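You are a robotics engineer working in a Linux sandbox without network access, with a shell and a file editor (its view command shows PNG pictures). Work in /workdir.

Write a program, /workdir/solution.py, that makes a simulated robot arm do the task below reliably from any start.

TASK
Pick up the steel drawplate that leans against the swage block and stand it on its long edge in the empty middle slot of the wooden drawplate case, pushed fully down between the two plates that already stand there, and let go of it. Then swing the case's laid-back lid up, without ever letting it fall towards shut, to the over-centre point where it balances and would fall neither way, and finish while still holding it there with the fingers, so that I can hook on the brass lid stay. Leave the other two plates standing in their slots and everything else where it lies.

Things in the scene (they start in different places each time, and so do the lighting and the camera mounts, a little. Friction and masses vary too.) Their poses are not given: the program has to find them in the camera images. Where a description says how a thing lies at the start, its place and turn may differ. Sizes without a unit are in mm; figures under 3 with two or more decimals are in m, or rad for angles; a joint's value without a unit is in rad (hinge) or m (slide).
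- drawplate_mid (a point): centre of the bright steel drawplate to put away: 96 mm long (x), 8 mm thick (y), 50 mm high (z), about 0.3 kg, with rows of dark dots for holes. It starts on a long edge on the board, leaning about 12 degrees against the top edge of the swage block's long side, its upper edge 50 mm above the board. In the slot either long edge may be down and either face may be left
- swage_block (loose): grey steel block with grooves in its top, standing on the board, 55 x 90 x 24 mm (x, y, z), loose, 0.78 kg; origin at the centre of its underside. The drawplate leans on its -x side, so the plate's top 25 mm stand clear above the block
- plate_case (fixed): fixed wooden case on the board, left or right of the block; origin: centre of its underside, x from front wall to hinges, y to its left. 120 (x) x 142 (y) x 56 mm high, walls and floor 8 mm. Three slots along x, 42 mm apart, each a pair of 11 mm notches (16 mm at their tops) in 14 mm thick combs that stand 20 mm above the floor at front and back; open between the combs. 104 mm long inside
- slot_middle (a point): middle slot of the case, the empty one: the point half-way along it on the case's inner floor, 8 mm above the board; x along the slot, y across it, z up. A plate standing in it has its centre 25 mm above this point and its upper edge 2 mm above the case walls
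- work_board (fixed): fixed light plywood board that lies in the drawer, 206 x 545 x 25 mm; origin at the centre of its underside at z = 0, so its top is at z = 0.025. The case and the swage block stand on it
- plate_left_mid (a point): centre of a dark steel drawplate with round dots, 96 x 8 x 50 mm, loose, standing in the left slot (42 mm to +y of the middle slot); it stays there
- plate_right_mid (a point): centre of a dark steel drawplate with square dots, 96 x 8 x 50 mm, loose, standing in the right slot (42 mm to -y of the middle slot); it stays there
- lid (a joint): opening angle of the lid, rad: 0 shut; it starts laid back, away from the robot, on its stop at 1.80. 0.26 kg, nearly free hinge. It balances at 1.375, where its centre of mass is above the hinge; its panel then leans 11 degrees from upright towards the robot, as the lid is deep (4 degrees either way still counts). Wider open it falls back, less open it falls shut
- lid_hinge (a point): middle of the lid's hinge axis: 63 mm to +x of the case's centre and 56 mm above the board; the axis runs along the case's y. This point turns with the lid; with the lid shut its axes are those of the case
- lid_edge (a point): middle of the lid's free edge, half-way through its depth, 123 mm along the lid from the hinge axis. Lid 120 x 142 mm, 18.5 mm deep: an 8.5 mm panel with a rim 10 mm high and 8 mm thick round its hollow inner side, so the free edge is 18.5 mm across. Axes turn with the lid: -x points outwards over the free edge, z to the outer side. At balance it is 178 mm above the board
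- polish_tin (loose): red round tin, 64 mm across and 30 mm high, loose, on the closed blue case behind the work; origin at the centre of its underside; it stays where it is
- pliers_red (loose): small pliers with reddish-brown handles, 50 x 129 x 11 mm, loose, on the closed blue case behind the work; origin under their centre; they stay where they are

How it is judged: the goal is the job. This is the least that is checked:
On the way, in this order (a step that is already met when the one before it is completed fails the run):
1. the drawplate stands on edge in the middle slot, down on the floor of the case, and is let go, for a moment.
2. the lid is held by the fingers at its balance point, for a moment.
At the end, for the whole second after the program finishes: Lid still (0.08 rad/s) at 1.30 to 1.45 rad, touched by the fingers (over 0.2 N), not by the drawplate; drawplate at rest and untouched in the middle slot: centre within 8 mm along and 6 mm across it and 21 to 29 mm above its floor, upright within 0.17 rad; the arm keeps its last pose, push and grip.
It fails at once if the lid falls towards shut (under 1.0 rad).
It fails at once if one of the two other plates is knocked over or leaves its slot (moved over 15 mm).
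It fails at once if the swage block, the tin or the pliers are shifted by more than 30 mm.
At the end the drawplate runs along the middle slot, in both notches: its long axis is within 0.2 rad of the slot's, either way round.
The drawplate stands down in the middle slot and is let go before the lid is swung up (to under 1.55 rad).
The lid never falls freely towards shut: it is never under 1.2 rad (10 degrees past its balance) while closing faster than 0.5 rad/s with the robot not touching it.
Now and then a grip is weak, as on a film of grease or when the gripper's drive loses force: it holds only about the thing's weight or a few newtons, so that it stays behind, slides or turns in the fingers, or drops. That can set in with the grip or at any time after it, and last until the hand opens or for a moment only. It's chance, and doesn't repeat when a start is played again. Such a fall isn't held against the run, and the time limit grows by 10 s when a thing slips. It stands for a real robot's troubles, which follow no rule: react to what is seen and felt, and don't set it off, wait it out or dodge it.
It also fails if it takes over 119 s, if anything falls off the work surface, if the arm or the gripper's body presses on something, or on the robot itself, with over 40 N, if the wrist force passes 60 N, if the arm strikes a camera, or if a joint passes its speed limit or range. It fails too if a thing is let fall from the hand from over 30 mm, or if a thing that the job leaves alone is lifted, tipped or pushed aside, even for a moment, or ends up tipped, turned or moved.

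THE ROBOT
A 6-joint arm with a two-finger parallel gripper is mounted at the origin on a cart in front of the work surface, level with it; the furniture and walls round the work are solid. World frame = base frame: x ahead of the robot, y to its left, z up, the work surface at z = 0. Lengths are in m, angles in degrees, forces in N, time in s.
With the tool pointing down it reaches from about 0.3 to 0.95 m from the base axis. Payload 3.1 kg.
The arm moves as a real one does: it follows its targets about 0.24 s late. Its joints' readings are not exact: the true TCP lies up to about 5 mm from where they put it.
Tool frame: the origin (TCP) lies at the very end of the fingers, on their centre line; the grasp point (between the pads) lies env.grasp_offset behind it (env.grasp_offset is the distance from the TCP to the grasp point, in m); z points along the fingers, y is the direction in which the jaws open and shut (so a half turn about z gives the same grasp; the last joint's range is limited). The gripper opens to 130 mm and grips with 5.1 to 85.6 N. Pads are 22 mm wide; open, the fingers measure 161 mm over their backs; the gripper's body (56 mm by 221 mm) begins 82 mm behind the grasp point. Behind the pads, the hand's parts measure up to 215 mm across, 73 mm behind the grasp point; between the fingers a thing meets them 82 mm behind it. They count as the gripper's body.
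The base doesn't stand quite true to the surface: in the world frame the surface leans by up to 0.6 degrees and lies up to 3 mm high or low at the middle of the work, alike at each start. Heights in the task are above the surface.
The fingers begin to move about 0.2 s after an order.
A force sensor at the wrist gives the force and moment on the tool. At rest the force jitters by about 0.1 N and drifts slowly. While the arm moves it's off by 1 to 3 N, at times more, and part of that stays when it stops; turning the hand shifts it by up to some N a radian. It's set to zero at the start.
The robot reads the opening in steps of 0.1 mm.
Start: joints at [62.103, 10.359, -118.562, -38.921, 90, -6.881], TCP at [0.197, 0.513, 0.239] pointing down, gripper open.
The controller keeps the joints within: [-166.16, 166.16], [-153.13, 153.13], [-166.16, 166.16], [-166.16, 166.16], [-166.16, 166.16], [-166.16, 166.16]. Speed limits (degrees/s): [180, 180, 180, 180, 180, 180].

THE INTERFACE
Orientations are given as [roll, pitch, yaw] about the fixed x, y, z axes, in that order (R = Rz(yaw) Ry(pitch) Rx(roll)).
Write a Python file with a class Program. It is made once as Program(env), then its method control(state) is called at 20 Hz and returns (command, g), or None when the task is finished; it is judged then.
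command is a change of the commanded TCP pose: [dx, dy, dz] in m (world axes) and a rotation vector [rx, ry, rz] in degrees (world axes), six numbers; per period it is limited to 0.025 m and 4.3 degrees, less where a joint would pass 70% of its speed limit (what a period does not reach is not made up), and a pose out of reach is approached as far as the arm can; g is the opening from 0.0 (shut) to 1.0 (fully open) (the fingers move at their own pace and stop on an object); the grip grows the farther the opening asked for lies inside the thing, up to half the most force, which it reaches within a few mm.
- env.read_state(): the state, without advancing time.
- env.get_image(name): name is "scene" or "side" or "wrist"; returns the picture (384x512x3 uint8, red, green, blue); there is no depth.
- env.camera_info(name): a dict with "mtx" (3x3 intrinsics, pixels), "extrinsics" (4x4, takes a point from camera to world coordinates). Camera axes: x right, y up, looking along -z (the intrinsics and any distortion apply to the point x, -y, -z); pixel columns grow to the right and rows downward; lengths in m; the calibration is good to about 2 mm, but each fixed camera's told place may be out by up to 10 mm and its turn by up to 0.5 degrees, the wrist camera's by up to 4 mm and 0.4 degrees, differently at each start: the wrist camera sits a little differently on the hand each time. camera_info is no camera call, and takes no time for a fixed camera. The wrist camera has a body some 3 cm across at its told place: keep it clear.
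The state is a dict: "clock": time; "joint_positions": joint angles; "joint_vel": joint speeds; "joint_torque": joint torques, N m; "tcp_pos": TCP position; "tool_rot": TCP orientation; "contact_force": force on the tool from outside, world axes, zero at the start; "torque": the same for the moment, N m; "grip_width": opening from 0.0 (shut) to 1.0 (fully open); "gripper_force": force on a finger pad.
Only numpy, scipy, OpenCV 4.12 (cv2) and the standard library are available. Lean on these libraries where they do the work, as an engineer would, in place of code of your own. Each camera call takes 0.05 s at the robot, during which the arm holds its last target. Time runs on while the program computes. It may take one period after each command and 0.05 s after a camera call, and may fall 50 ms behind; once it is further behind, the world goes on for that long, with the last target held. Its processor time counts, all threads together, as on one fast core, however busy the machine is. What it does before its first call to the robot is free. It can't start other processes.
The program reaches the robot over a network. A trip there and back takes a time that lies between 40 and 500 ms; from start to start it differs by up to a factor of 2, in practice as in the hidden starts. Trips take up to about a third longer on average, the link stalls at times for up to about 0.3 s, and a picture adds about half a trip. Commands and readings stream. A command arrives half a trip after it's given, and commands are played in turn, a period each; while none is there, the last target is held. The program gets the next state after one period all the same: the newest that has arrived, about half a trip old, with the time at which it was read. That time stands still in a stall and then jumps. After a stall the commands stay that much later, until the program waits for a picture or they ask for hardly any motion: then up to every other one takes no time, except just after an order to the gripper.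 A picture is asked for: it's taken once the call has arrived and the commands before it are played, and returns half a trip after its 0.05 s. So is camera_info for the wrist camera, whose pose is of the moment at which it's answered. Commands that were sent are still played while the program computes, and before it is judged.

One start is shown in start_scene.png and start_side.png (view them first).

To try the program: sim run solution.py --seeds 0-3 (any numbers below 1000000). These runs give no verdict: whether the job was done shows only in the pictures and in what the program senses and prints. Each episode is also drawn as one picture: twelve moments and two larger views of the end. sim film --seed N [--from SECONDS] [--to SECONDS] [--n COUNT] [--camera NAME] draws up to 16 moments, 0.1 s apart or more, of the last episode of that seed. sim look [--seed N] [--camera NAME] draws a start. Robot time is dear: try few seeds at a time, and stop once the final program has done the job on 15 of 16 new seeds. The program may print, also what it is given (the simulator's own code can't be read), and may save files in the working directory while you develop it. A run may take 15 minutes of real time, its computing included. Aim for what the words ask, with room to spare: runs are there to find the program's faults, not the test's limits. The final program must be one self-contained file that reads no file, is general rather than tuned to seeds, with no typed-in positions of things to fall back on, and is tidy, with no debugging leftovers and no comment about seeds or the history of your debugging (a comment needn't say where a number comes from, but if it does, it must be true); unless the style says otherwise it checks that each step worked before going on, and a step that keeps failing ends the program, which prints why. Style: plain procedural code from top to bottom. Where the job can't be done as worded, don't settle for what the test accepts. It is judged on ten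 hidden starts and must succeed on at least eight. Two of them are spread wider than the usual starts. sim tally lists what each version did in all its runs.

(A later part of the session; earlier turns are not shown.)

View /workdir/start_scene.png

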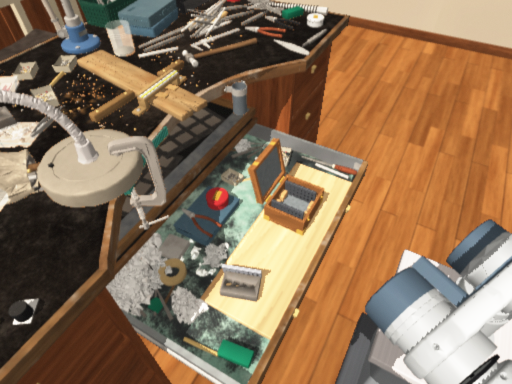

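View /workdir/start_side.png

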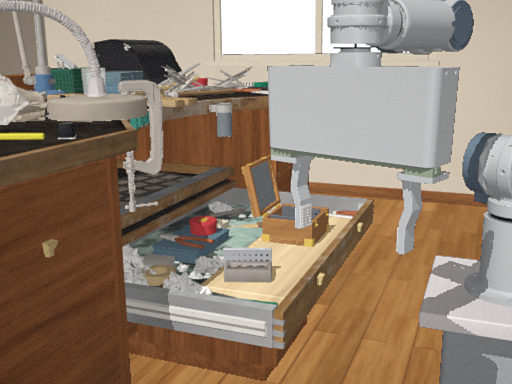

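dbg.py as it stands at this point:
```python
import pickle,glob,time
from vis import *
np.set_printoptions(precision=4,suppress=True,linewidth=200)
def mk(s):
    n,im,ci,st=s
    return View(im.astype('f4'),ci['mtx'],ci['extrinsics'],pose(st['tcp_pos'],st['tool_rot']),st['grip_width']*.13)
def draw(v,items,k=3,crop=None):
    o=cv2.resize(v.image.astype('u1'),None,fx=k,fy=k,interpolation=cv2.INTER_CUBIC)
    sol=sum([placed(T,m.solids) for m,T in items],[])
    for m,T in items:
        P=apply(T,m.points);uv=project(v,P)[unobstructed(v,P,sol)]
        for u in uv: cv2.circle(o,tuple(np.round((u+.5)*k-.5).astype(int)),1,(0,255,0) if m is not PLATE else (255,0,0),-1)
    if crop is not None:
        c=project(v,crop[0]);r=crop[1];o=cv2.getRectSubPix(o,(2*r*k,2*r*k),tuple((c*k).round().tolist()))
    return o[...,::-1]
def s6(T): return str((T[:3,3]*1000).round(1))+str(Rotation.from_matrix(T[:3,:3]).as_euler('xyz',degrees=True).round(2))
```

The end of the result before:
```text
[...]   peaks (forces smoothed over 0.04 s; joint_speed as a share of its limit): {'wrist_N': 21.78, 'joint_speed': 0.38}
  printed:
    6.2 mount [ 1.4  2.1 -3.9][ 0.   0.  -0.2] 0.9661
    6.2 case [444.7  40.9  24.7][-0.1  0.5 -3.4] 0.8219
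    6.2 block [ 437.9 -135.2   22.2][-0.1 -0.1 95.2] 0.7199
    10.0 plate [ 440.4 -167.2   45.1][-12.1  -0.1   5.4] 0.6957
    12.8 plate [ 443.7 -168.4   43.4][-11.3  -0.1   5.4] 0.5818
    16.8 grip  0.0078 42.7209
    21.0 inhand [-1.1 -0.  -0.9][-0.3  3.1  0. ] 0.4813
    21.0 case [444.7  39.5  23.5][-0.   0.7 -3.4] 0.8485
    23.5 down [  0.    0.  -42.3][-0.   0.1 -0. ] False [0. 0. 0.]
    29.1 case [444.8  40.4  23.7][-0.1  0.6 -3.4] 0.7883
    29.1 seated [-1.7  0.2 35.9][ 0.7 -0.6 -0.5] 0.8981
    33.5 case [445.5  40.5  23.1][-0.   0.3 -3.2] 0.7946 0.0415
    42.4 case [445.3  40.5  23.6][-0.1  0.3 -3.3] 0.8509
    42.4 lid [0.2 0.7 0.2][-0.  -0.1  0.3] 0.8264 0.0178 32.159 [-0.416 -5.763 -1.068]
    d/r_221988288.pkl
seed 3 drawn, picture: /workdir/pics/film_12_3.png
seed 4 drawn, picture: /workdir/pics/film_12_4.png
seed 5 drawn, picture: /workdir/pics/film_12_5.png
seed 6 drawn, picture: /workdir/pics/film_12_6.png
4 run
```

```bash
cd /workdir; cat > show.py <<'E'
import sys
from dbg import *
def load(f):
    D=pickle.load(open(f,'rb'));D['views']=[View(v[0].astype('f4'),*v[1:]) for v in D['views']];return D
def sheet(D,sel=None,k=2,cols=3):
    ims=[]
    for i,v in enumerate(D['views']):
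        if sel and i not in sel: continue
        items=[]
        for n,T,a,j in D['ev']:
            if j==i and T is not None:
                m={'case':CASE,'block':BLOCK,'plate':PLATE}.get(n)
                if m: items.append((m,T))
                if n=='inhand': items.append((PLATE,v.tool@np.linalg.inv(pose((0,0,.007),(180,0,0)))@T))
        o=np.ascontiguousarray(draw(v,items,k)[:320*k]);cv2.putText(o,str(i),(5,25),0,1,(255,255,255),2);ims.append(o)
    while len(ims)%cols: ims.append(ims[0]*0)
    return np.vstack([np.hstack(ims[i:i+cols]) for i in range(0,len(ims),cols)])
def trace(D,t0,t1,step=2):
    for st,T,g in D['log'][::step]:
        if t0<=st['clock']<=t1: print('%.2f'%st['clock'],(st['tcp_pos']*1e3).round(1),(T[:3,3]*1e3).round(1),st['contact_force'].round(1),st['torque'].round(2),'%.1f %.1f %.1f'%(g*1e3,st['grip_width']*130,st['gripper_force']))
if __name__=='__main__':
    cv2.imwrite(sys.argv[2],sheet(load(sys.argv[1]),[int(a) for a in sys.argv[3:]],2,2))
E
python3 show.py d/r_221989534.pkl o.png 0 2 3 4 5 6;python3 show.py d/r_221988288.pkl o2.png 1 2 3 4 5 6; python3 -c "
from show import *
trace(load('d/r_221988288.pkl'),15.5,25,3);print();trace(load('d/r_221989534.pkl'),19,24,2);print();trace(load('d/r_221986893.pkl'),22,29,3)"
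```

View /workdir/o.png

View /workdir/o2.png

```text
15.62 [ 444.8 -167.3   52.9] [ 443.6 -167.1   50.2] [-4.5  1.3 21. ] [ 0.52  1.29 -0.03] 19.0 19.0 10.3
15.77 [ 444.9 -167.3   53. ] [ 443.6 -167.1   50.2] [-4.3  1.2 20.9] [ 0.53  1.3  -0.02] 6.5 19.0 10.3
15.92 [ 444.8 -167.3   52.9] [ 443.6 -167.1   50.2] [-4.3  1.3 20.9] [ 0.52  1.28 -0.01] 6.5 19.0 10.3
16.07 [ 444.8 -167.3   53. ] [ 443.6 -167.1   50.2] [-4.4  1.3 20.8] [ 0.52  1.29 -0.02] 6.5 19.0 10.3
16.22 [ 444.9 -167.3   53. ] [ 443.6 -167.1   50.2] [-4.3  1.4 20.9] [ 0.52  1.29 -0.02] 6.5 19.0 10.3
16.36 [ 444.8 -167.3   53. ] [ 443.6 -167.1   50.2] [-4.3  1.4 20.8] [ 0.51  1.28 -0.02] 6.5 19.0 10.3
16.52 [ 445.3 -166.9   52.6] [ 443.6 -167.1   50.2] [ 3.9 -3.5  4.9] [-0.24 -0.31  0.16] 6.5 11.0 1.5
16.67 [ 444.9 -169.8   52.8] [ 443.6 -167.1   50.2] [ 1.  -3.7 10.8] [-0.64  0.24  0.09] 6.5 7.8 42.7
16.82 [ 444.9 -169.8   52.8] [ 443.5 -166.3   53.9] [ 1.  -3.8 10.9] [-0.56  0.24  0.09] 6.5 7.8 42.7
16.96 [ 444.9 -169.8   52.8] [ 443.2 -163.8   68.6] [ 0.9 -3.7 11. ] [-0.58  0.25  0.09] 6.5 7.8 42.7
17.05 [ 444.9 -169.8   52.8] [ 443.1 -163.    90.8] [ 0.9 -3.7 11. ] [-0.58  0.24  0.08] 6.5 7.8 42.7
17.27 [ 444.8 -169.8   52.8] [ 443.3 -164.4  112.3] [ 1.  -3.8 10.9] [-0.57  0.24  0.1 ] 6.5 7.8 42.7
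17.41 [ 444.9 -169.8   52.8] [ 442.9 -155.9  124.7] [ 1.  -3.7 10.7] [-0.56  0.24  0.08] 6.5 7.8 42.7
17.57 [ 444.8 -169.8   52.9] [ 441.8 -135.8  126.8] [ 3.9 -5.2  6.2] [-0.68 -0.35  0.22] 6.5 7.8 42.7
17.72 [ 442.6 -167.4   54.8] [ 440.5 -113.3  126.9] [ 2.3 -5.  -4.2] [-0.11 -0.07  0.09] 6.5 7.8 42.7
17.87 [ 442.3 -164.3   67.9] [439.3 -90.9 126.9] [ 2.3 -2.6 -3.6] [ 0.36 -0.04  0.11] 6.5 7.8 42.7
18.02 [ 442.6 -163.7   87.3] [439.3 -68.4 126.9] [ 1.5 -2.8 -3.1] [ 0.28 -0.04  0.09] 6.5 7.8 42.7
18.16 [ 442.9 -162.7  105.6] [440.4 -45.9 126.9] [ 1.9 -4.4 -2.6] [ 0.19 -0.03  0.11] 6.5 7.8 42.7
18.32 [ 442.3 -153.8  118.8] [441.8 -23.5 126.8] [ 1.5 -3.7 -2.8] [ 0.17 -0.04  0.12] 6.5 7.8 42.7
18.48 [ 441.1 -135.3  123.5] [443.1  -1.  126.8] [ 1.9 -2.7 -2.5] [ 0.13 -0.07  0.12] 6.5 7.8 42.7
18.62 [ 439.8 -115.5  124.7] [444.4  21.4 126.8] [ 2.1 -3.1 -3.1] [ 0.06 -0.05  0.11] 6.5 7.8 42.7
18.75 [439.  -96.1 125.2] [445.3  36.9 126.7] [ 1.9 -3.  -2.9] [-0.03 -0.05  0.14] 6.5 7.8 42.7
18.93 [440.  -70.5 126.1] [445.6  41.  126.7] [ 1.  -3.3 -2.6] [-0.09 -0.05  0.13] 6.5 7.8 42.7
19.07 [442.  -49.5 126.9] [445.6  41.  126.7] [ 1.8 -2.8 -2.6] [-0.09 -0.09  0.11] 6.5 7.8 42.7
19.22 [443.2 -27.  126.8] [445.6  41.  126.7] [ 1.3 -3.  -3.3] [-0.1  -0.1   0.12] 6.5 7.8 42.7
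19.37 [443.7  -4.4 126.6] [445.6  41.  126.7] [ 1.8 -3.3 -2.9] [-0.09 -0.09  0.14] 6.5 7.8 42.7
19.52 [443.6  18.6 126.6] [445.6  41.  126.7] [ 1.3 -3.  -2.6] [-0.1  -0.06  0.11] 6.5 7.8 42.7
19.66 [444.6  32.5 126.8] [445.6  41.  126.7] [ 2.  -0.7 -2.4] [ 0.19 -0.1   0.1 ] 6.5 7.8 42.7
19.81 [445.2  38.7 126.8] [445.6  41.  126.7] [ 1.8 -2.8 -3. ] [-0.06 -0.09  0.13] 6.5 7.8 42.7
19.96 [445.5  40.4 126.8] [445.6  41.  126.7] [ 1.8 -3.  -2.8] [-0.09 -0.08  0.13] 6.5 7.8 42.7
21.03 [445.6  40.  126.7] [445.4  40.5 124.3] [ 1.6 -3.3 -3.1] [-0.1  -0.07  0.14] 6.5 7.8 42.7
21.15 [445.6  40.3 126.7] [445.2  39.7 120.7] [ 1.7 -3.1 -3. ] [-0.09 -0.08  0.13] 6.5 7.8 42.7
21.32 [445.6  40.5 126.7] [445.2  39.5 119.5] [ 1.9 -3.1 -3. ] [-0.1  -0.09  0.11] 6.5 7.8 42.7
21.48 [445.6  40.6 126.7] [445.2  39.5 119.5] [ 1.7 -3.1 -2.9] [-0.08 -0.08  0.12] 6.5 7.8 42.7
21.62 [445.5  40.6 126.4] [445.2  39.5 119.5] [ 1.7 -3.1 -2.7] [-0.08 -0.08  0.12] 6.5 7.8 42.7
21.77 [446.1  40.7 124.9] [445.2  39.5 119.5] [ 1.6 -2.9 -2.5] [-0.08 -0.07  0.13] 6.5 7.8 42.7
21.93 [446.1  40.5 122.1] [445.2  39.5 119.5] [ 1.5 -2.5 -3. ] [-0.08 -0.06  0.12] 6.5 7.8 42.7
22.07 [445.6  39.9 120.3] [445.2  39.5 119.5] [ 1.6 -3.  -3. ] [-0.1  -0.08  0.09] 6.5 7.8 42.7
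22.23 [445.3  39.6 119.8] [445.2  39.5 119.5] [ 1.7 -3.  -2.9] [-0.11 -0.08  0.11] 6.5 7.8 42.7
22.38 [445.3  39.5 119.6] [445.2  39.5 117.5] [ 1.6 -3.  -2.8] [-0.09 -0.08  0.11] 6.5 7.8 42.7
22.52 [445.2  39.5 119.5] [445.2  39.5 112.5] [ 1.6 -2.8 -2.8] [-0.09 -0.09  0.12] 6.5 7.8 42.7
22.68 [445.2  39.5 119.5] [445.2  39.5 106.5] [ 1.7 -2.7 -2.8] [-0.07 -0.08  0.12] 6.5 7.8 42.7
22.82 [445.2  39.5 119.5] [445.2  39.5 100.5] [ 1.6 -2.8 -2.8] [-0.08 -0.06  0.12] 6.5 7.8 42.7
22.98 [445.2  39.5 119.4] [445.2  39.5  94.5] [ 1.6 -2.7 -2.7] [-0.09 -0.07  0.11] 6.5 7.8 42.7
23.12 [445.3  39.5 117.9] [445.2  39.5  88.5] [ 1.7 -2.9 -2.9] [-0.09 -0.07  0.11] 6.5 7.8 42.7
23.26 [445.2  39.5 114.5] [445.2  39.5  82.5] [ 1.9 -3.2 -2.7] [-0.11 -0.07  0.11] 6.5 7.8 42.7
23.43 [445.2  39.5 108.5] [445.2  39.5  76.5] [ 1.6 -3.  -3.1] [-0.11 -0.12  0.11] 6.5 7.8 42.7
23.58 [447.1  39.2 104. ] [445.2  39.5  74.5] [ 2.2 -2.9 10.1] [-0.06  0.5   0.11] 22.0 7.8 42.8
23.73 [449.4  39.1 100. ] [445.2  39.5  74.5] [ 6.7 -3.5 11.7] [-0.11 -0.46  0.1 ] 22.0 7.8 42.8
23.88 [450.3  39.   94.6] [445.2  39.5  74.5] [ 8.3 -3.1 11.8] [-0.14 -0.81  0.11] 22.0 7.8 42.8
24.02 [451.  39.  89.] [445.2  39.5  74.5] [10.7 -3.3 11.5] [-0.16 -1.16  0.13] 22.0 7.8 42.8
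24.18 [452.1  38.9  83.6] [445.2  39.5  74.5] [10.4 -3.5 10.6] [-0.15 -1.18  0.12] 22.0 7.8 42.8
24.33 [446.2  38.9  76.5] [445.2  39.5  74.5] [ 0.7 -3.  -1.2] [-0.1   0.02  0.11] 22.0 17.3 0.0
24.48 [445.3  40.1  74.9] [445.2  39.5  74.5] [ 2.  -3.2  0. ] [-0.09 -0.06  0.13] 22.0 21.8 0.0
24.63 [445.3  39.8  74.6] [445.2  39.5  74.5] [ 1.7 -2.8  0.1] [-0.1  -0.07  0.13] 22.0 22.0 0.0
24.78 [445.3  39.1  74.6] [445.2  39.5  77. ] [ 1.4 -3.2  0.2] [-0.08 -0.06  0.1 ] 22.0 22.0 0.0
24.93 [445.2  38.8  74.5] [445.2  39.5  87. ] [ 2.1 -3.2  0.2] [-0.09 -0.07  0.12] 22.0 22.0 0.0

19.88 [ 434.5 -167.8  127. ] [ 434.2 -168.7  125.1] [ 2.3 -0.6 -3.3] [-0.04 -0.17 -0.07] 6.5 7.8 42.8
19.98 [ 434.5 -167.8  126.9] [ 433.8 -169.6  123.2] [ 2.4 -0.8 -3.2] [-0.05 -0.17 -0.07] 6.5 7.8 42.8
20.08 [ 434.5 -167.8  126.9] [ 433.5 -170.5  121.3] [ 2.6 -0.9 -3.2] [-0.05 -0.16 -0.07] 6.5 7.8 42.8
20.18 [ 434.5 -167.8  127. ] [ 433.5 -170.5  121.3] [ 2.4 -0.8 -3.2] [-0.04 -0.15 -0.07] 6.5 7.8 42.8
20.27 [ 434.5 -167.8  127. ] [ 433.5 -170.5  121.3] [ 2.5 -0.7 -3.1] [-0.05 -0.15 -0.05] 6.5 7.8 42.8
20.38 [ 434.5 -167.9  127. ] [ 433.5 -170.5  121.3] [ 2.3 -0.6 -3. ] [-0.05 -0.17 -0.06] 6.5 7.8 42.8
20.48 [ 434.5 -167.8  126.7] [ 433.5 -170.5  121.3] [ 2.6 -0.4 -3. ] [-0.04 -0.17 -0.07] 6.5 7.8 42.8
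20.58 [ 434.7 -168.4  126.1] [ 433.5 -170.5  121.3] [ 2.4 -0.5 -3.4] [-0.02 -0.16 -0.08] 6.5 7.8 42.8
20.68 [ 435.4 -169.5  125.5] [ 433.5 -170.5  121.3] [ 2.5 -1.  -3. ] [-0.05 -0.18 -0.06] 6.5 7.8 42.8
20.77 [ 434.6 -169.8  123.7] [ 433.5 -170.5  121.3] [ 2.4 -1.  -3.5] [-0.03 -0.13 -0.08] 6.5 7.8 42.8
20.86 [ 434.1 -170.1  122.5] [ 433.5 -170.5  121.3] [ 2.3 -0.8 -3.1] [-0.03 -0.14 -0.08] 6.5 7.8 42.8
20.97 [ 433.8 -170.3  121.9] [ 433.5 -170.5  121.3] [ 2.3 -0.8 -3.1] [-0.05 -0.14 -0.07] 6.5 7.8 42.8
21.07 [ 433.7 -170.4  121.6] [ 433.5 -170.5  121.3] [ 2.4 -1.  -3.2] [-0.04 -0.17 -0.06] 6.5 7.8 42.8
21.18 [ 433.6 -170.4  121.4] [ 433.5 -170.5  121.3] [ 2.5 -0.9 -2.9] [-0.03 -0.14 -0.07] 6.5 7.8 42.8
21.28 [ 433.5 -170.5  121.4] [ 433.5 -170.5  120.3] [ 2.6 -0.9 -2.9] [-0.04 -0.15 -0.07] 6.5 7.8 42.8
21.38 [ 433.5 -170.5  121.4] [ 433.5 -170.5  118. ] [ 2.6 -1.  -2.8] [-0.04 -0.16 -0.07] 6.5 7.8 42.8
21.48 [ 433.5 -170.5  121.4] [ 433.5 -170.5  114.3] [ 2.5 -0.8 -3. ] [-0.05 -0.16 -0.07] 6.5 7.8 42.8
21.57 [ 433.5 -170.5  121.3] [ 433.5 -170.5  110.3] [ 2.5 -0.9 -2.9] [-0.03 -0.16 -0.07] 6.5 7.8 42.8
21.68 [ 433.4 -170.5  121.3] [ 433.5 -170.5  106.3] [ 2.5 -0.8 -3. ] [-0.03 -0.17 -0.06] 6.5 7.8 42.8
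21.78 [ 433.5 -170.5  121.3] [ 433.5 -170.5  102.3] [ 2.4 -0.8 -3. ] [-0.03 -0.15 -0.07] 6.5 7.8 42.8
21.88 [ 433.5 -170.5  121.3] [ 433.5 -170.5   98.3] [ 2.5 -0.8 -3.1] [-0.06 -0.16 -0.07] 6.5 7.8 42.8
21.95 [ 433.5 -170.5  121.1] [ 433.5 -170.5   94.3] [ 2.6 -1.  -3. ] [-0.04 -0.17 -0.06] 6.5 7.8 42.8
22.07 [ 433.5 -170.5  119.8] [ 433.5 -170.5   90.3] [ 2.7 -0.8 -2.9] [-0.05 -0.16 -0.07] 6.5 7.8 42.8
22.18 [ 433.5 -170.5  117.3] [ 433.5 -170.5   86.3] [ 2.7 -0.7 -2.8] [-0.04 -0.16 -0.07] 6.5 7.8 42.8
22.27 [ 433.5 -170.5  114.4] [ 433.5 -170.5   82.3] [ 2.3 -0.5 -2.8] [-0.04 -0.16 -0.06] 6.5 7.8 42.8
22.38 [ 434.2 -170.8  111.1] [ 433.5 -170.5   80.3] [-0.3  0.2  7.3] [ 0.08 -0.02 -0.04] 22.0 7.8 42.8
22.48 [ 437.  -171.8  110.2] [ 433.5 -170.5   80.3] [-1.4 -0.  18. ] [ 0.09  0.04 -0.03] 22.0 7.8 42.8
22.55 [ 435.8 -172.4  107.4] [ 433.5 -170.5   80.3] [-13.1   2.9  26.6] [0.89 2.45 0.03] 22.0 7.8 42.8
22.68 [ 433.6 -172.5  101.2] [ 433.5 -170.5   80.3] [-20.3   3.4  29.7] [ 0.76  4.01 -0.03] 22.0 7.8 42.8
22.78 [ 432.5 -172.4   96.5] [ 433.5 -170.5   80.3] [-20.2   1.8  25.6] [ 0.43  3.89 -0.05] 22.0 7.8 42.8
22.88 [ 432.1 -172.5   92.5] [ 433.5 -170.5   80.3] [-19.6   1.   23.3] [ 0.27  3.81 -0.1 ] 22.0 7.8 42.8
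22.98 [ 431.9 -172.5   87.9] [ 433.5 -170.5   80.3] [-18.3   0.8  20.8] [ 0.14  3.58 -0.13] 22.0 7.8 42.8
23.07 [ 431.6 -172.4   84.5] [ 433.5 -170.5   80.3] [-17.    0.3  18. ] [ 0.12  3.32 -0.12] 22.0 7.8 42.8
23.18 [ 433.2 -169.9   81.9] [ 433.5 -170.5   80.3] [ 1.1 -0.1 -1.1] [ 0.   -0.04 -0.06] 22.0 16.5 0.0
23.27 [ 433.6 -169.9   81. ] [ 433.5 -170.5   80.3] [ 2.1 -0.7 -0.1] [-0.02 -0.13 -0.06] 22.0 21.2 0.0
23.38 [ 433.5 -170.4   80.6] [ 433.5 -170.5   80.3] [ 2.3 -0.8  0.2] [-0.03 -0.14 -0.06] 22.0 22.0 0.0
23.48 [ 433.1 -171.4   80.4] [ 433.5 -170.5   80.3] [ 2.1 -0.6  0.1] [-0.01 -0.11 -0.06] 22.0 22.0 0.1
23.56 [ 432.9 -171.7   80.4] [ 433.5 -170.5   81.2] [ 2.2 -0.7 -0.1] [-0.04 -0.13 -0.07] 22.0 22.0 0.0
23.68 [ 433.  -171.5   80.4] [ 433.5 -170.5   85.3] [ 2.1 -0.8 -0. ] [-0.04 -0.12 -0.06] 22.0 22.0 0.0
23.78 [ 433.2 -171.    80.4] [ 433.5 -170.5   92.8] [ 2.2 -0.8 -0.2] [-0.04 -0.15 -0.06] 22.0 22.0 0.1
23.86 [ 433.4 -170.8   80.4] [ 433.5 -170.5  100.3] [ 2.1 -0.7 -0.1] [-0.04 -0.12 -0.05] 22.0 22.0 0.1
23.98 [ 433.6 -170.4   80.3] [ 433.5 -170.5  104.5] [ 2.2 -0.8 -0.2] [-0.03 -0.14 -0.05] 22.0 22.0 0.1

22.03 [458.9  18.7  72.2] [458.9  18.7  67.3] [ 0.8  3.9 -3. ] [ 0.11 -0.02 -0.04] 6.5 7.8 42.8
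22.18 [458.8  18.7  69.1] [458.9  18.7  67.3] [ 0.5  3.2 -3.1] [ 0.1  -0.01 -0.03] 6.5 7.8 42.8
22.33 [458.9  18.7  67.8] [458.9  18.7  67.3] [ 0.4  3.3 -2.9] [ 0.11 -0.03 -0.03] 6.5 7.8 42.8
22.47 [458.9  18.7  67.5] [458.9  18.7  67.3] [ 0.4  3.4 -2.8] [ 0.12 -0.02 -0.03] 6.5 7.8 42.8
22.63 [458.9  18.7  67.4] [458.9  18.7  67.1] [ 0.2  3.3 -2.6] [ 0.1  -0.   -0.04] 6.5 7.8 42.8
22.78 [458.9  18.7  67.3] [458.9  18.7  66.6] [ 0.3  3.4 -2.8] [ 0.11 -0.03 -0.04] 6.5 7.8 42.8
22.93 [458.9  18.8  67.3] [458.9  18.7  66. ] [ 0.3  3.4 -2.9] [ 0.11 -0.03 -0.04] 6.5 7.8 42.8
23.07 [458.9  18.7  67.3] [458.9  18.7  65.4] [ 0.2  3.4 -2.7] [ 0.11 -0.01 -0.04] 6.5 7.8 42.8
23.23 [458.9  18.7  67.2] [458.9  18.7  64.8] [ 0.4  3.3 -2.7] [ 0.11 -0.03 -0.03] 6.5 7.8 42.8
23.38 [458.9  18.7  66.8] [458.9  18.7  64.2] [ 0.2  3.3 -2.6] [ 0.11 -0.01 -0.02] 6.5 7.8 42.8
23.53 [458.8  18.7  66.3] [458.9  18.7  63.6] [ 0.1  3.4 -2.7] [ 0.11 -0.01 -0.02] 6.5 7.8 42.8
23.68 [458.9  18.7  65.7] [458.9  18.7  63. ] [ 0.3  3.2 -2.6] [ 0.1  -0.02 -0.03] 6.5 7.8 42.8
23.83 [458.8  18.7  65.1] [458.9  18.7  62.4] [ 0.3  3.2 -2.5] [ 0.1  -0.03 -0.03] 6.5 7.8 42.8
23.98 [458.9  18.7  64.6] [458.9  18.7  61.8] [ 0.2  3.2 -2.8] [ 0.11 -0.02 -0.03] 6.5 7.8 42.8
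24.13 [458.8  18.7  63.9] [458.9  18.7  61.2] [ 0.3  3.2 -2.8] [ 0.1  -0.   -0.04] 6.5 7.8 42.8
24.28 [458.9  18.7  63.3] [458.9  18.7  60.6] [ 0.2  3.3 -2.7] [ 0.1  -0.01 -0.03] 6.5 7.8 42.8
24.43 [458.9  18.7  62.7] [458.9  18.7  60. ] [ 0.5  3.2 -2.9] [ 0.09 -0.02 -0.03] 6.5 7.8 42.8
24.58 [458.8  18.7  62.1] [458.9  18.7  59.4] [ 0.1  3.4 -2.8] [ 0.1  -0.02 -0.02] 6.5 7.8 42.8
24.73 [458.8  18.7  61.5] [458.9  18.7  58.8] [ 0.4  3.3 -2.8] [ 0.1  -0.02 -0.03] 6.5 7.8 42.8
24.88 [458.9  18.7  60.9] [458.9  18.7  58.4] [ 0.3  3.1 -2.9] [ 0.1  -0.02 -0.04] 6.5 7.8 42.8
25.03 [458.9  18.7  60.3] [458.9  18.7  58.3] [ 0.3  3.3 -2.9] [ 0.1  -0.02 -0.04] 6.5 7.8 42.8
25.18 [459.1  18.7  59.9] [458.9  18.7  58.3] [-0.1  3.4 -0.8] [ 0.1   0.   -0.04] 6.5 7.8 42.8
25.33 [459.6  18.7  59.8] [458.9  18.7  58.3] [-1.3  3.5  4.2] [ 0.11  0.24 -0.03] 6.5 7.8 42.8
25.48 [460.   18.6  59.8] [458.9  18.7  58.3] [-2.4  3.5  9. ] [ 0.16  0.56 -0.05] 6.5 7.8 42.8
25.63 [460.2  18.6  59.8] [458.9  18.7  58.3] [-2.7  3.6 10.5] [ 0.17  0.68 -0.03] 6.5 7.8 42.8
25.77 [460.2  18.6  59.8] [458.9  18.7  58.3] [-2.8  3.6 10.9] [ 0.18  0.71 -0.04] 6.5 7.8 42.8
25.93 [460.2  18.6  59.8] [458.9  18.7  58.3] [-3.   3.6 11.1] [ 0.18  0.74 -0.06] 6.5 7.8 42.8
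26.08 [460.2  18.6  59.8] [458.9  18.7  58.3] [-3.   3.7 11.3] [ 0.19  0.77 -0.06] 6.5 7.8 42.8
26.23 [460.3  18.7  59.8] [458.9  18.7  58.3] [-2.9  3.9 11.2] [ 0.18  0.75 -0.07] 6.5 7.8 42.8
26.38 [460.2  18.6  59.8] [458.9  18.7  58.3] [-3.   3.7 11. ] [ 0.18  0.77 -0.08] 6.5 7.8 42.8
26.52 [460.2  18.6  59.8] [458.9  18.7  58.3] [-3.   3.6 11.1] [ 0.18  0.76 -0.05] 6.5 7.8 42.8
26.68 [460.2  18.6  59.8] [458.9  18.7  58.3] [-2.9  3.7 11.1] [ 0.18  0.77 -0.05] 6.5 7.8 42.8
26.82 [460.2  18.6  59.8] [458.9  18.7  58.3] [-3.   3.7 11.1] [ 0.18  0.76 -0.05] 6.5 7.8 42.8
26.98 [460.2  18.6  59.8] [458.9  18.7  58.3] [-2.9  3.7 11.1] [ 0.2   0.74 -0.06] 6.5 7.8 42.8
27.12 [460.3  18.6  59.8] [458.9  18.7  58.3] [-2.9  3.6 11.2] [ 0.18  0.77 -0.05] 22.0 7.8 42.8
27.27 [460.3  18.6  59.8] [458.9  18.7  58.3] [-2.8  3.7 11.1] [ 0.18  0.78 -0.05] 22.0 7.8 42.8
27.43 [460.2  18.6  59.8] [458.9  18.7  58.3] [-2.7  3.7 11. ] [ 0.19  0.76 -0.07] 22.0 7.8 42.8
27.58 [460.2  18.6  59.8] [458.9  18.7  58.3] [-2.9  3.7 11.3] [ 0.18  0.76 -0.06] 22.0 7.8 42.8
27.73 [460.2  18.6  59.8] [458.9  18.7  58.3] [-3.   3.7 11.1] [ 0.19  0.76 -0.06] 22.0 7.8 42.8
27.88 [459.6  18.5  58.9] [458.9  18.7  58.3] [0.4 3.2 0.3] [ 0.1  -0.02 -0.04] 22.0 20.9 0.0
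28.02 [459.4  18.3  58.6] [458.9  18.7  58.3] [0.2 3.3 0. ] [ 0.11 -0.03 -0.03] 22.0 22.0 0.0
28.18 [459.1  18.5  58.4] [458.9  18.7  59.1] [0.1 3.3 0.1] [ 0.11 -0.01 -0.03] 22.0 22.0 0.0
28.33 [459.   18.6  58.3] [458.9  18.7  66.6] [0.3 3.1 0. ] [ 0.11 -0.02 -0.02] 22.0 22.0 0.0
28.48 [458.9  18.6  58.3] [458.9  18.7  80.8] [0.3 3.1 0.1] [ 0.1  -0.02 -0.03] 22.0 22.0 0.0
28.63 [458.9  18.7  58.2] [458.9  18.7  95. ] [0.3 3.2 0. ] [ 0.09 -0.02 -0.03] 22.0 22.0 0.0
28.78 [458.2  18.8  57.8] [458.9  18.7 102.5] [ 0.5  3.3 -0.7] [ 0.09 -0.02 -0.04] 22.0 22.0 0.0
28.93 [456.4  18.9  61.7] [458.9  18.7 103.3] [-0.1  3.8 -0.5] [ 0.11  0.   -0.03] 22.0 22.0 0.0
```

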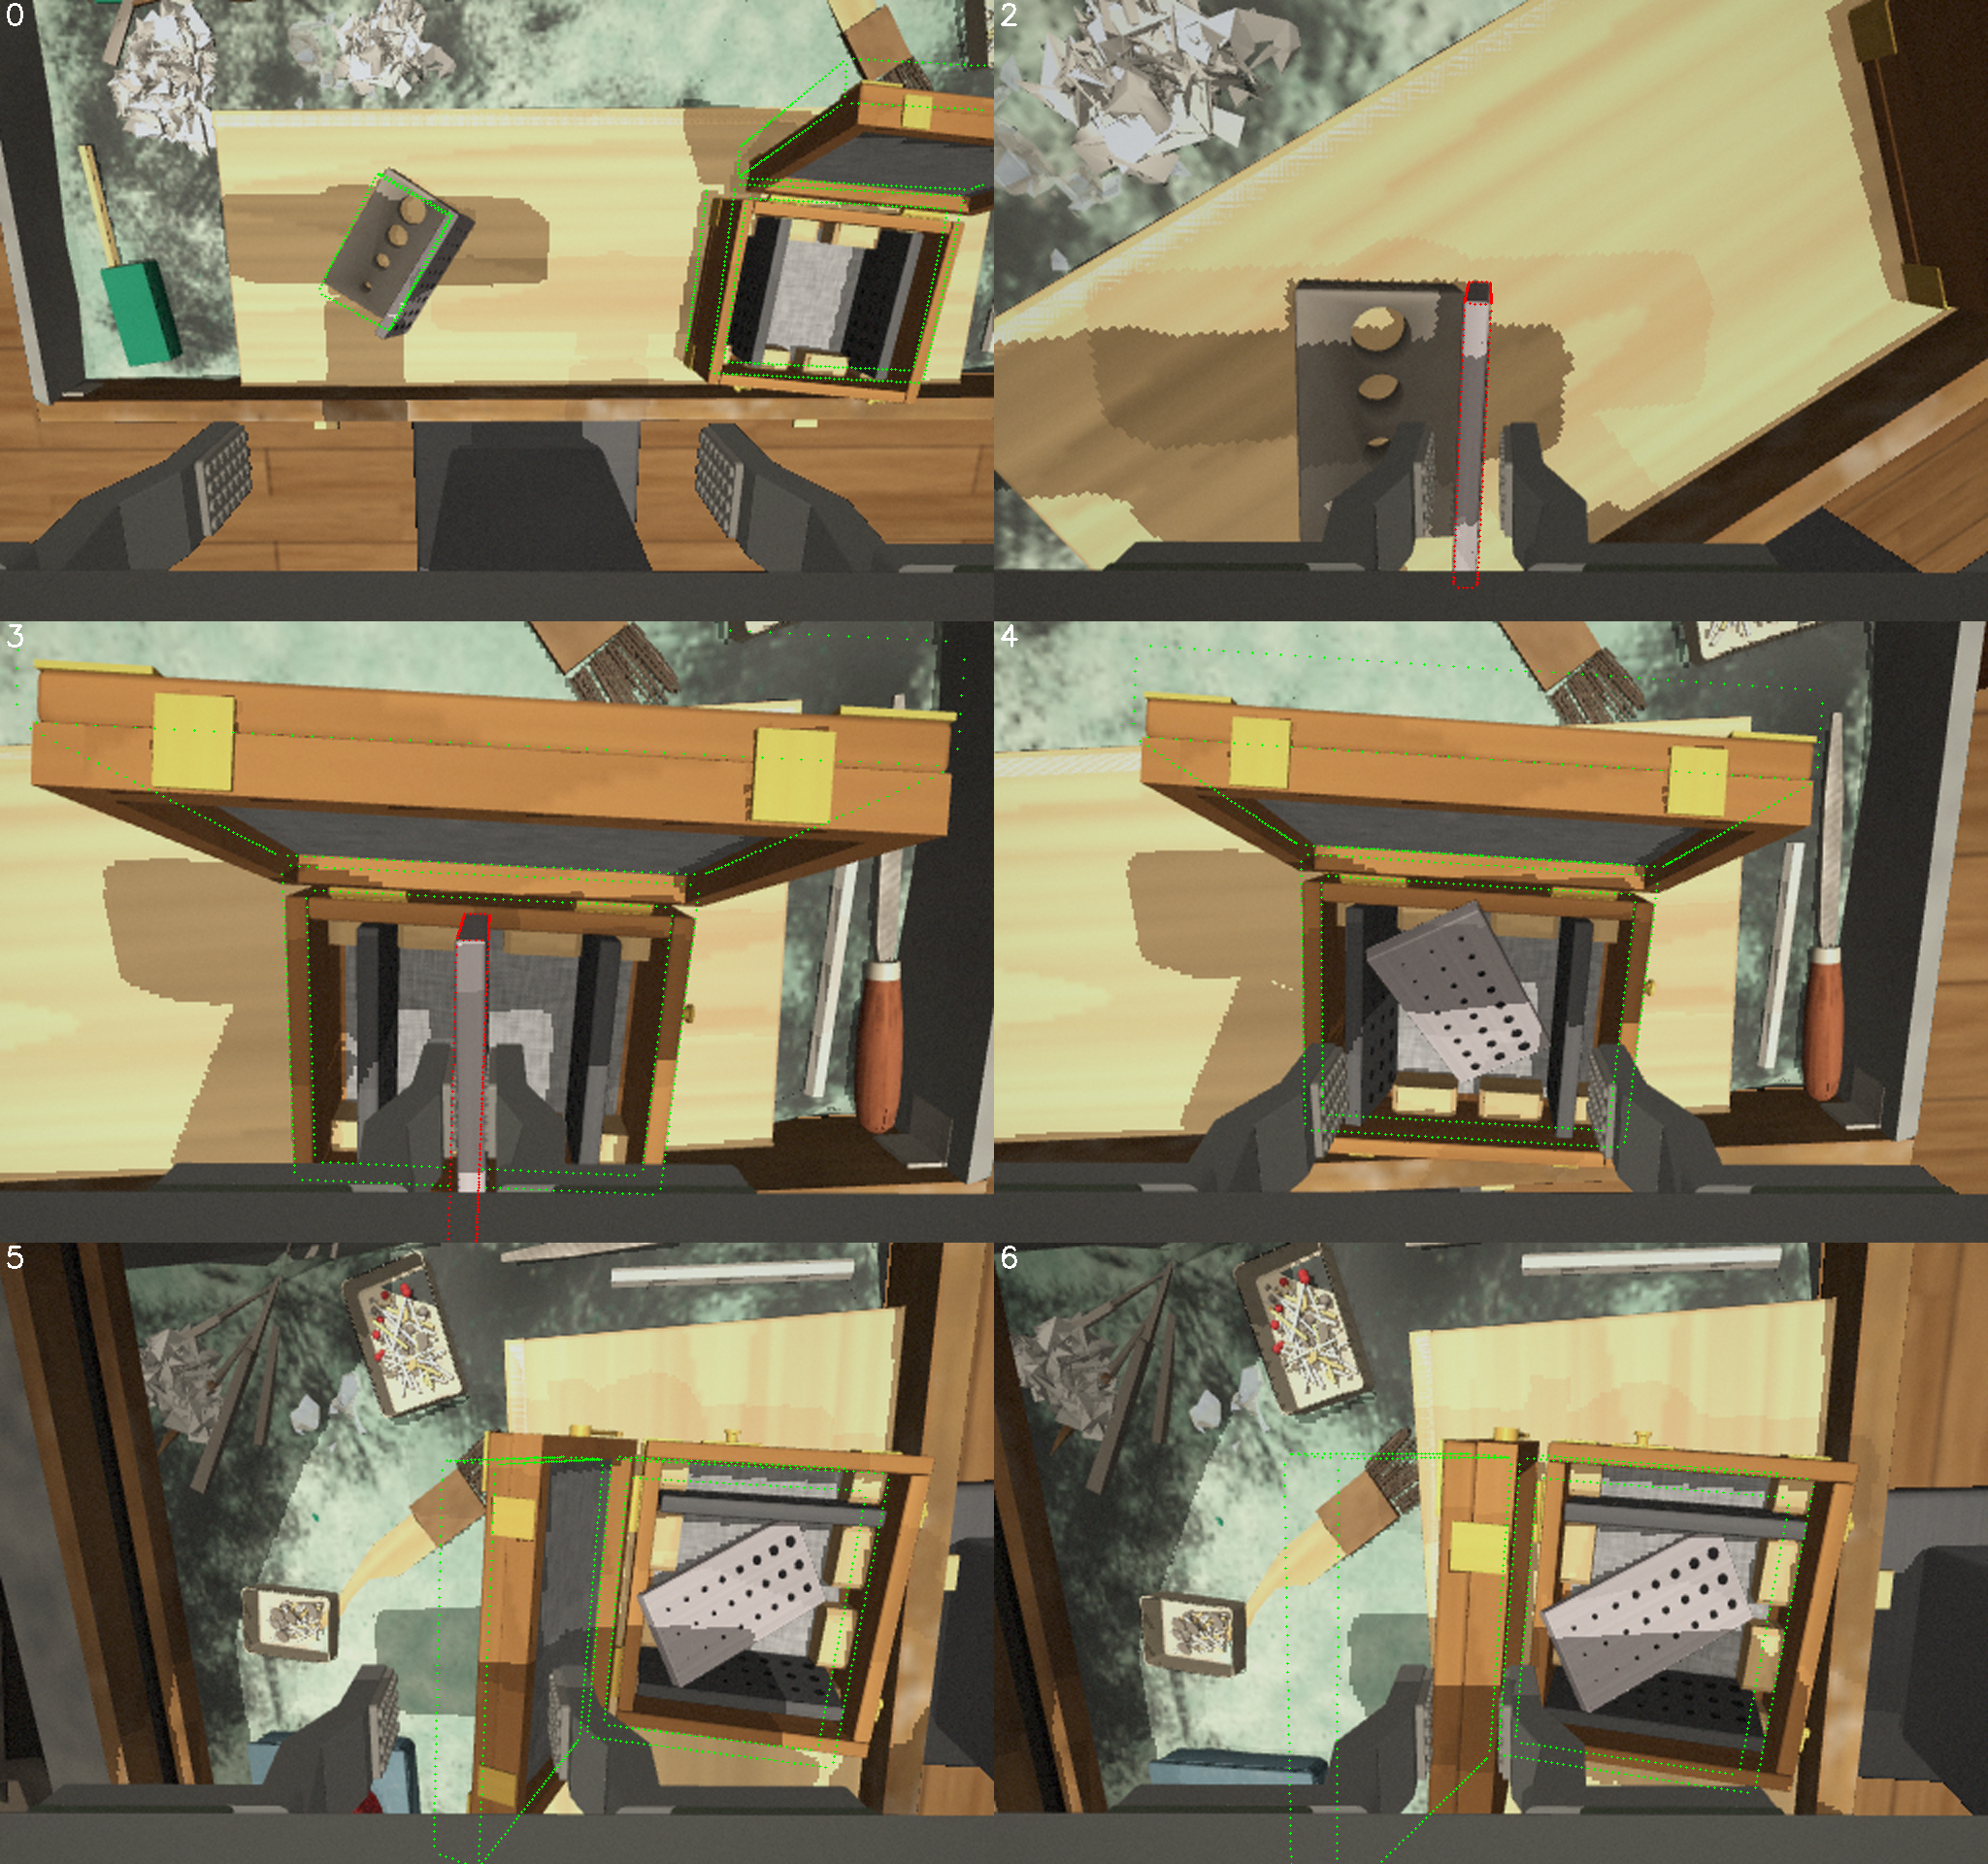

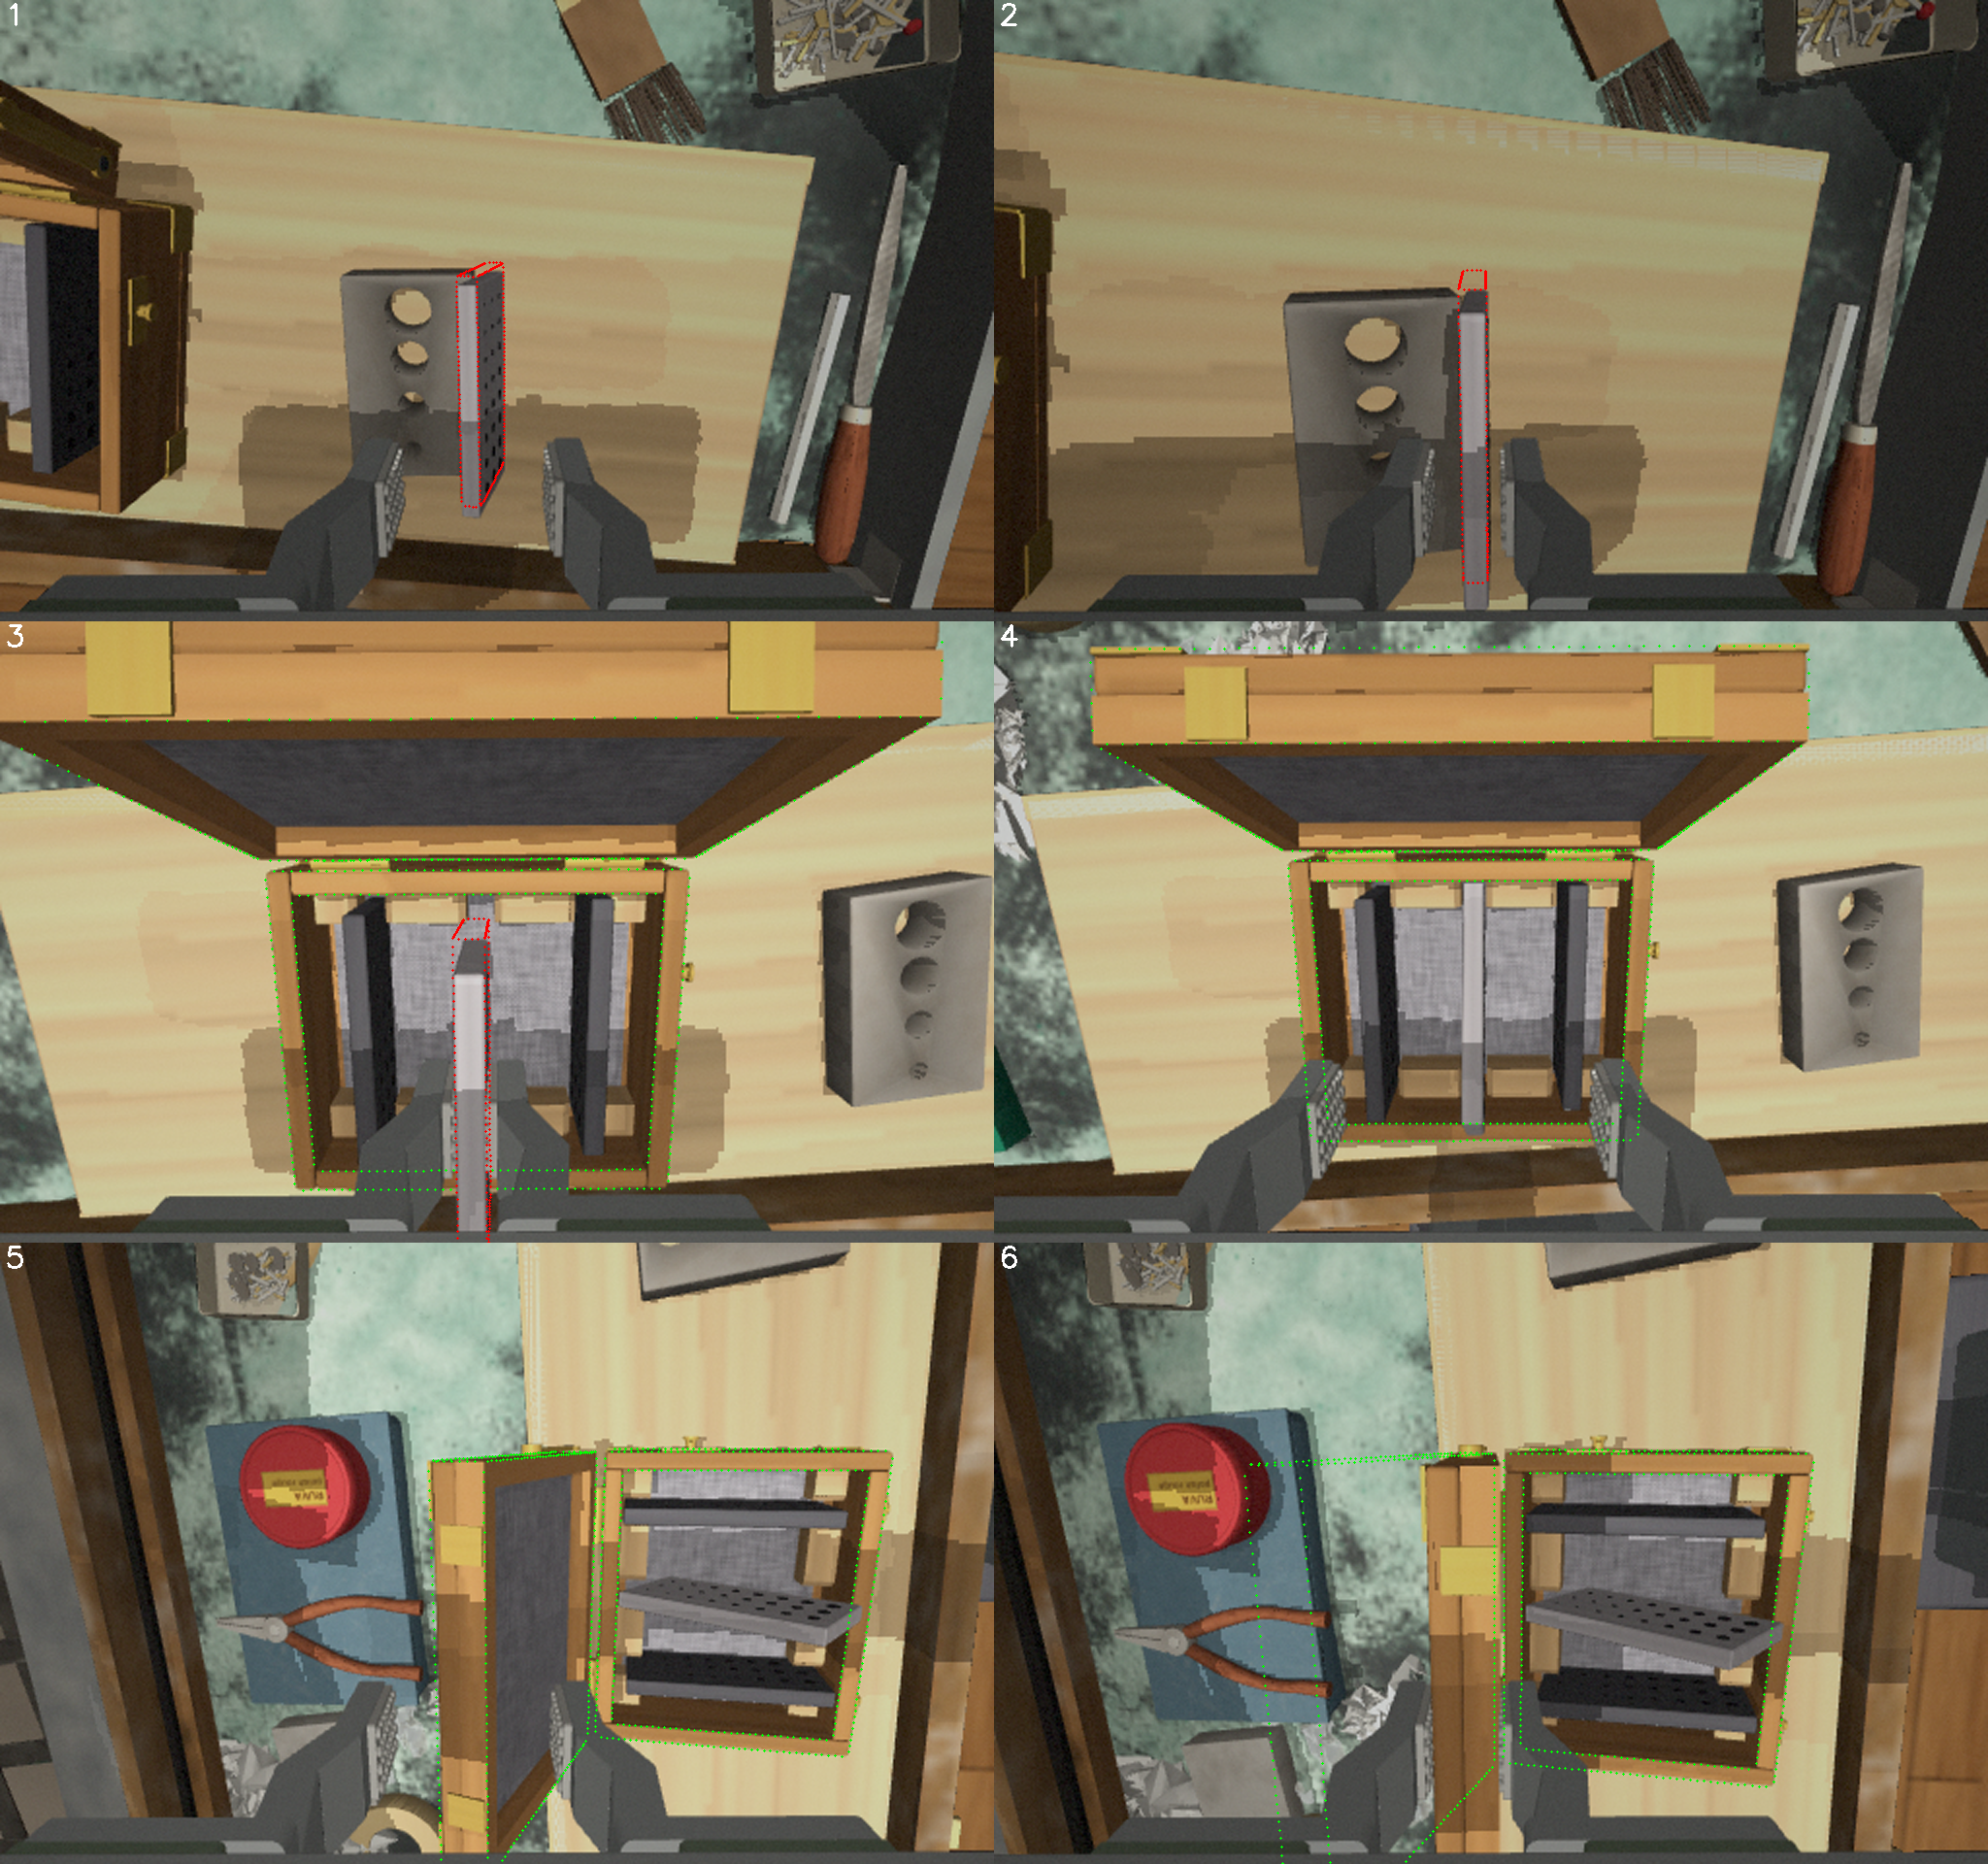

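```bash
cd /workdir; cat > t10.py <<'E'
from show import *
d=pickle.load(open(sorted(glob.glob('d/start*'))[0],'rb'))
im,ci=d['scene'];v=View(im.astype('f4'),ci['mtx'],ci['extrinsics'],None,None)
xs=np.arange(1.0,0.2,-.0015);ys=np.arange(.7,-.8,-.0015)
o=plan_view(v,xs,ys,.313).astype('u1')[...,::-1].copy()
for x in range(3,10): cv2.putText(o,'-%.1f'%(x/10),(0,int((1-x/10)/.0015)+5),0,.5,(255,255,255))
for y in range(-7,7): cv2.putText(o,'|%.1f'%(y/10),(int((.7-y/10)/.0015),520),0,.5,(255,255,255))
V=[mk(s) for s in pickle.load(open(sorted(glob.glob('d/sv*'))[2],'rb'))[0]]
row=[]
for z in (.025,.035,.045,.055):
    row.append(np.hstack([plan_view(v,np.arange(.40,.28,-.0005),np.arange(-.12,-.17,-.0005),z) for v in (V[2],V[4])]+[np.zeros((241,50,3))[:len(np.arange(.40,.28,-.0005))]]))
r=np.hstack(row).astype('u1')[...,::-1]
r=cv2.resize(r,(o.shape[1],r.shape[0]))
cv2.imwrite('o.png',np.vstack([o,r]))
# apparent plate size
for f in ['d/r_221982057.pkl','d/r_221986893.pkl']:
  D=load(f);P=[e[1] for e in D['ev'] if e[0]=='plate'][0];B=[e[1] for e in D['ev'] if e[0]=='block'][0];print([round(e[1][2,3]*1e3,1) for e in D['ev'] if e[0]=='case'])
  for sh in (0,.3,.5,.7):
    b=box((-48+sh,48-sh),(-4+sh,4-sh),(-25+sh,25-sh));m=make_model(box_edges(b),[b],2*MM)
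    T,q=max((fit_model(m,P@pose((dx*MM,0,.003)),[D['views'][1]],(10,10,5,2,.3,5),placed(B,BLOCK.solids)) for dx in(-6,-3,0,3,6)),key=lambda f:f[1]);print(sh,s6(T),q)
for f in sorted(glob.glob('d/sv*')):
  V=[mk(s) for s in pickle.load(open(f,'rb'))[0]];b,c=find_board(V[0]);B,q=find_block(V[2],b);C,q=find_case(V[2],b);print(C[2,3])
  for sh in (0,.3,.5,.7):
    b=box((-48+sh,48-sh),(-4+sh,4-sh),(-25+sh,25-sh));m=make_model(box_edges(b),[b],2*MM)
    r=[max((fit_model(m,B@LEANING@pose((dx*MM,0,.003)),[v],(10,10,5,2,.3,5),placed(B,BLOCK.solids)) for dx in(-6,-3,0,3,6)),key=lambda f:f[1]) for v in V[2:7]];print(sh,[(round(T[2,3]*1e3,1).item(),round(q,2)) for T,q in r])
E
python3 t10.py
```

View /workdir/o.png

```text
[np.float64(25.2), np.float64(24.4), np.float64(24.5), np.float64(23.2), np.float64(23.8)]
0 [444.1  27.8  44.1][-12.27   0.3  -14.03] 0.6639015124319311
0.3 [442.9  27.7  55.4][-12.03   0.29 -14.  ] 0.6707782941421441
0.5 [443.3  27.6  57.3][-12.21   0.28 -14.04] 0.6639379547326322
0.7 [445.7  27.   54.5][-13.13   0.27 -14.14] 0.608901734242619
[np.float64(24.7), np.float64(23.3), np.float64(23.4), np.float64(23.8), np.float64(23.6)]
0 [ 463.  -255.7   47.5][-12.26   0.26  -4.81] 0.8269338912520711
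0.3 [ 463.5 -256.    49.8][-12.37   0.24  -4.74] 0.8835997556708489
0.5 [ 463.9 -256.2   51.7][-12.53   0.22  -4.71] 0.8925791271547382
0.7 [ 464.3 -256.3   53.4][-12.68   0.21  -4.73] 0.8654749678122771
0.025076993990137512
0 [(49.1, 0.88), (45.8, 0.89), (50.6, 0.89), (44.9, 0.89), (46.4, 0.89)]
0.3 [(52.1, 0.91), (49.2, 0.92), (53.5, 0.9), (50.5, 0.9), (49.6, 0.92)]
0.5 [(54.1, 0.91), (51.5, 0.92), (55.2, 0.9), (54.9, 0.88), (51.7, 0.91)]
0.7 [(56.1, 0.9), (53.6, 0.88), (56.7, 0.88), (54.7, 0.83), (53.7, 0.88)]
0.026175061771178298
0 [(46.6, 0.78), (50.5, 0.0), (47.9, 0.82), (47.3, 0.76), (50.5, 0.0)]
0.3 [(49.6, 0.83), (50.5, 0.0), (50.9, 0.85), (48.2, 0.72), (50.5, 0.0)]
0.5 [(51.9, 0.85), (50.5, 0.0), (53.6, 0.85), (49.6, 0.75), (50.5, 0.0)]
0.7 [(54.7, 0.85), (50.5, 0.0), (54.7, 0.83), (51.1, 0.72), (50.5, 0.0)]
0.02391650859980827
0 [(46.6, 0.86), (46.7, 0.85), (48.5, 0.89), (46.5, 0.87), (46.7, 0.8)]
0.3 [(49.5, 0.89), (50.3, 0.86), (51.3, 0.93), (49.4, 0.92), (49.6, 0.82)]
0.5 [(51.2, 0.9), (52.4, 0.84), (53.2, 0.94), (51.8, 0.94), (51.0, 0.81)]
0.7 [(53.9, 0.87), (54.3, 0.8), (55.3, 0.94), (54.2, 0.92), (52.1, 0.76)]
```

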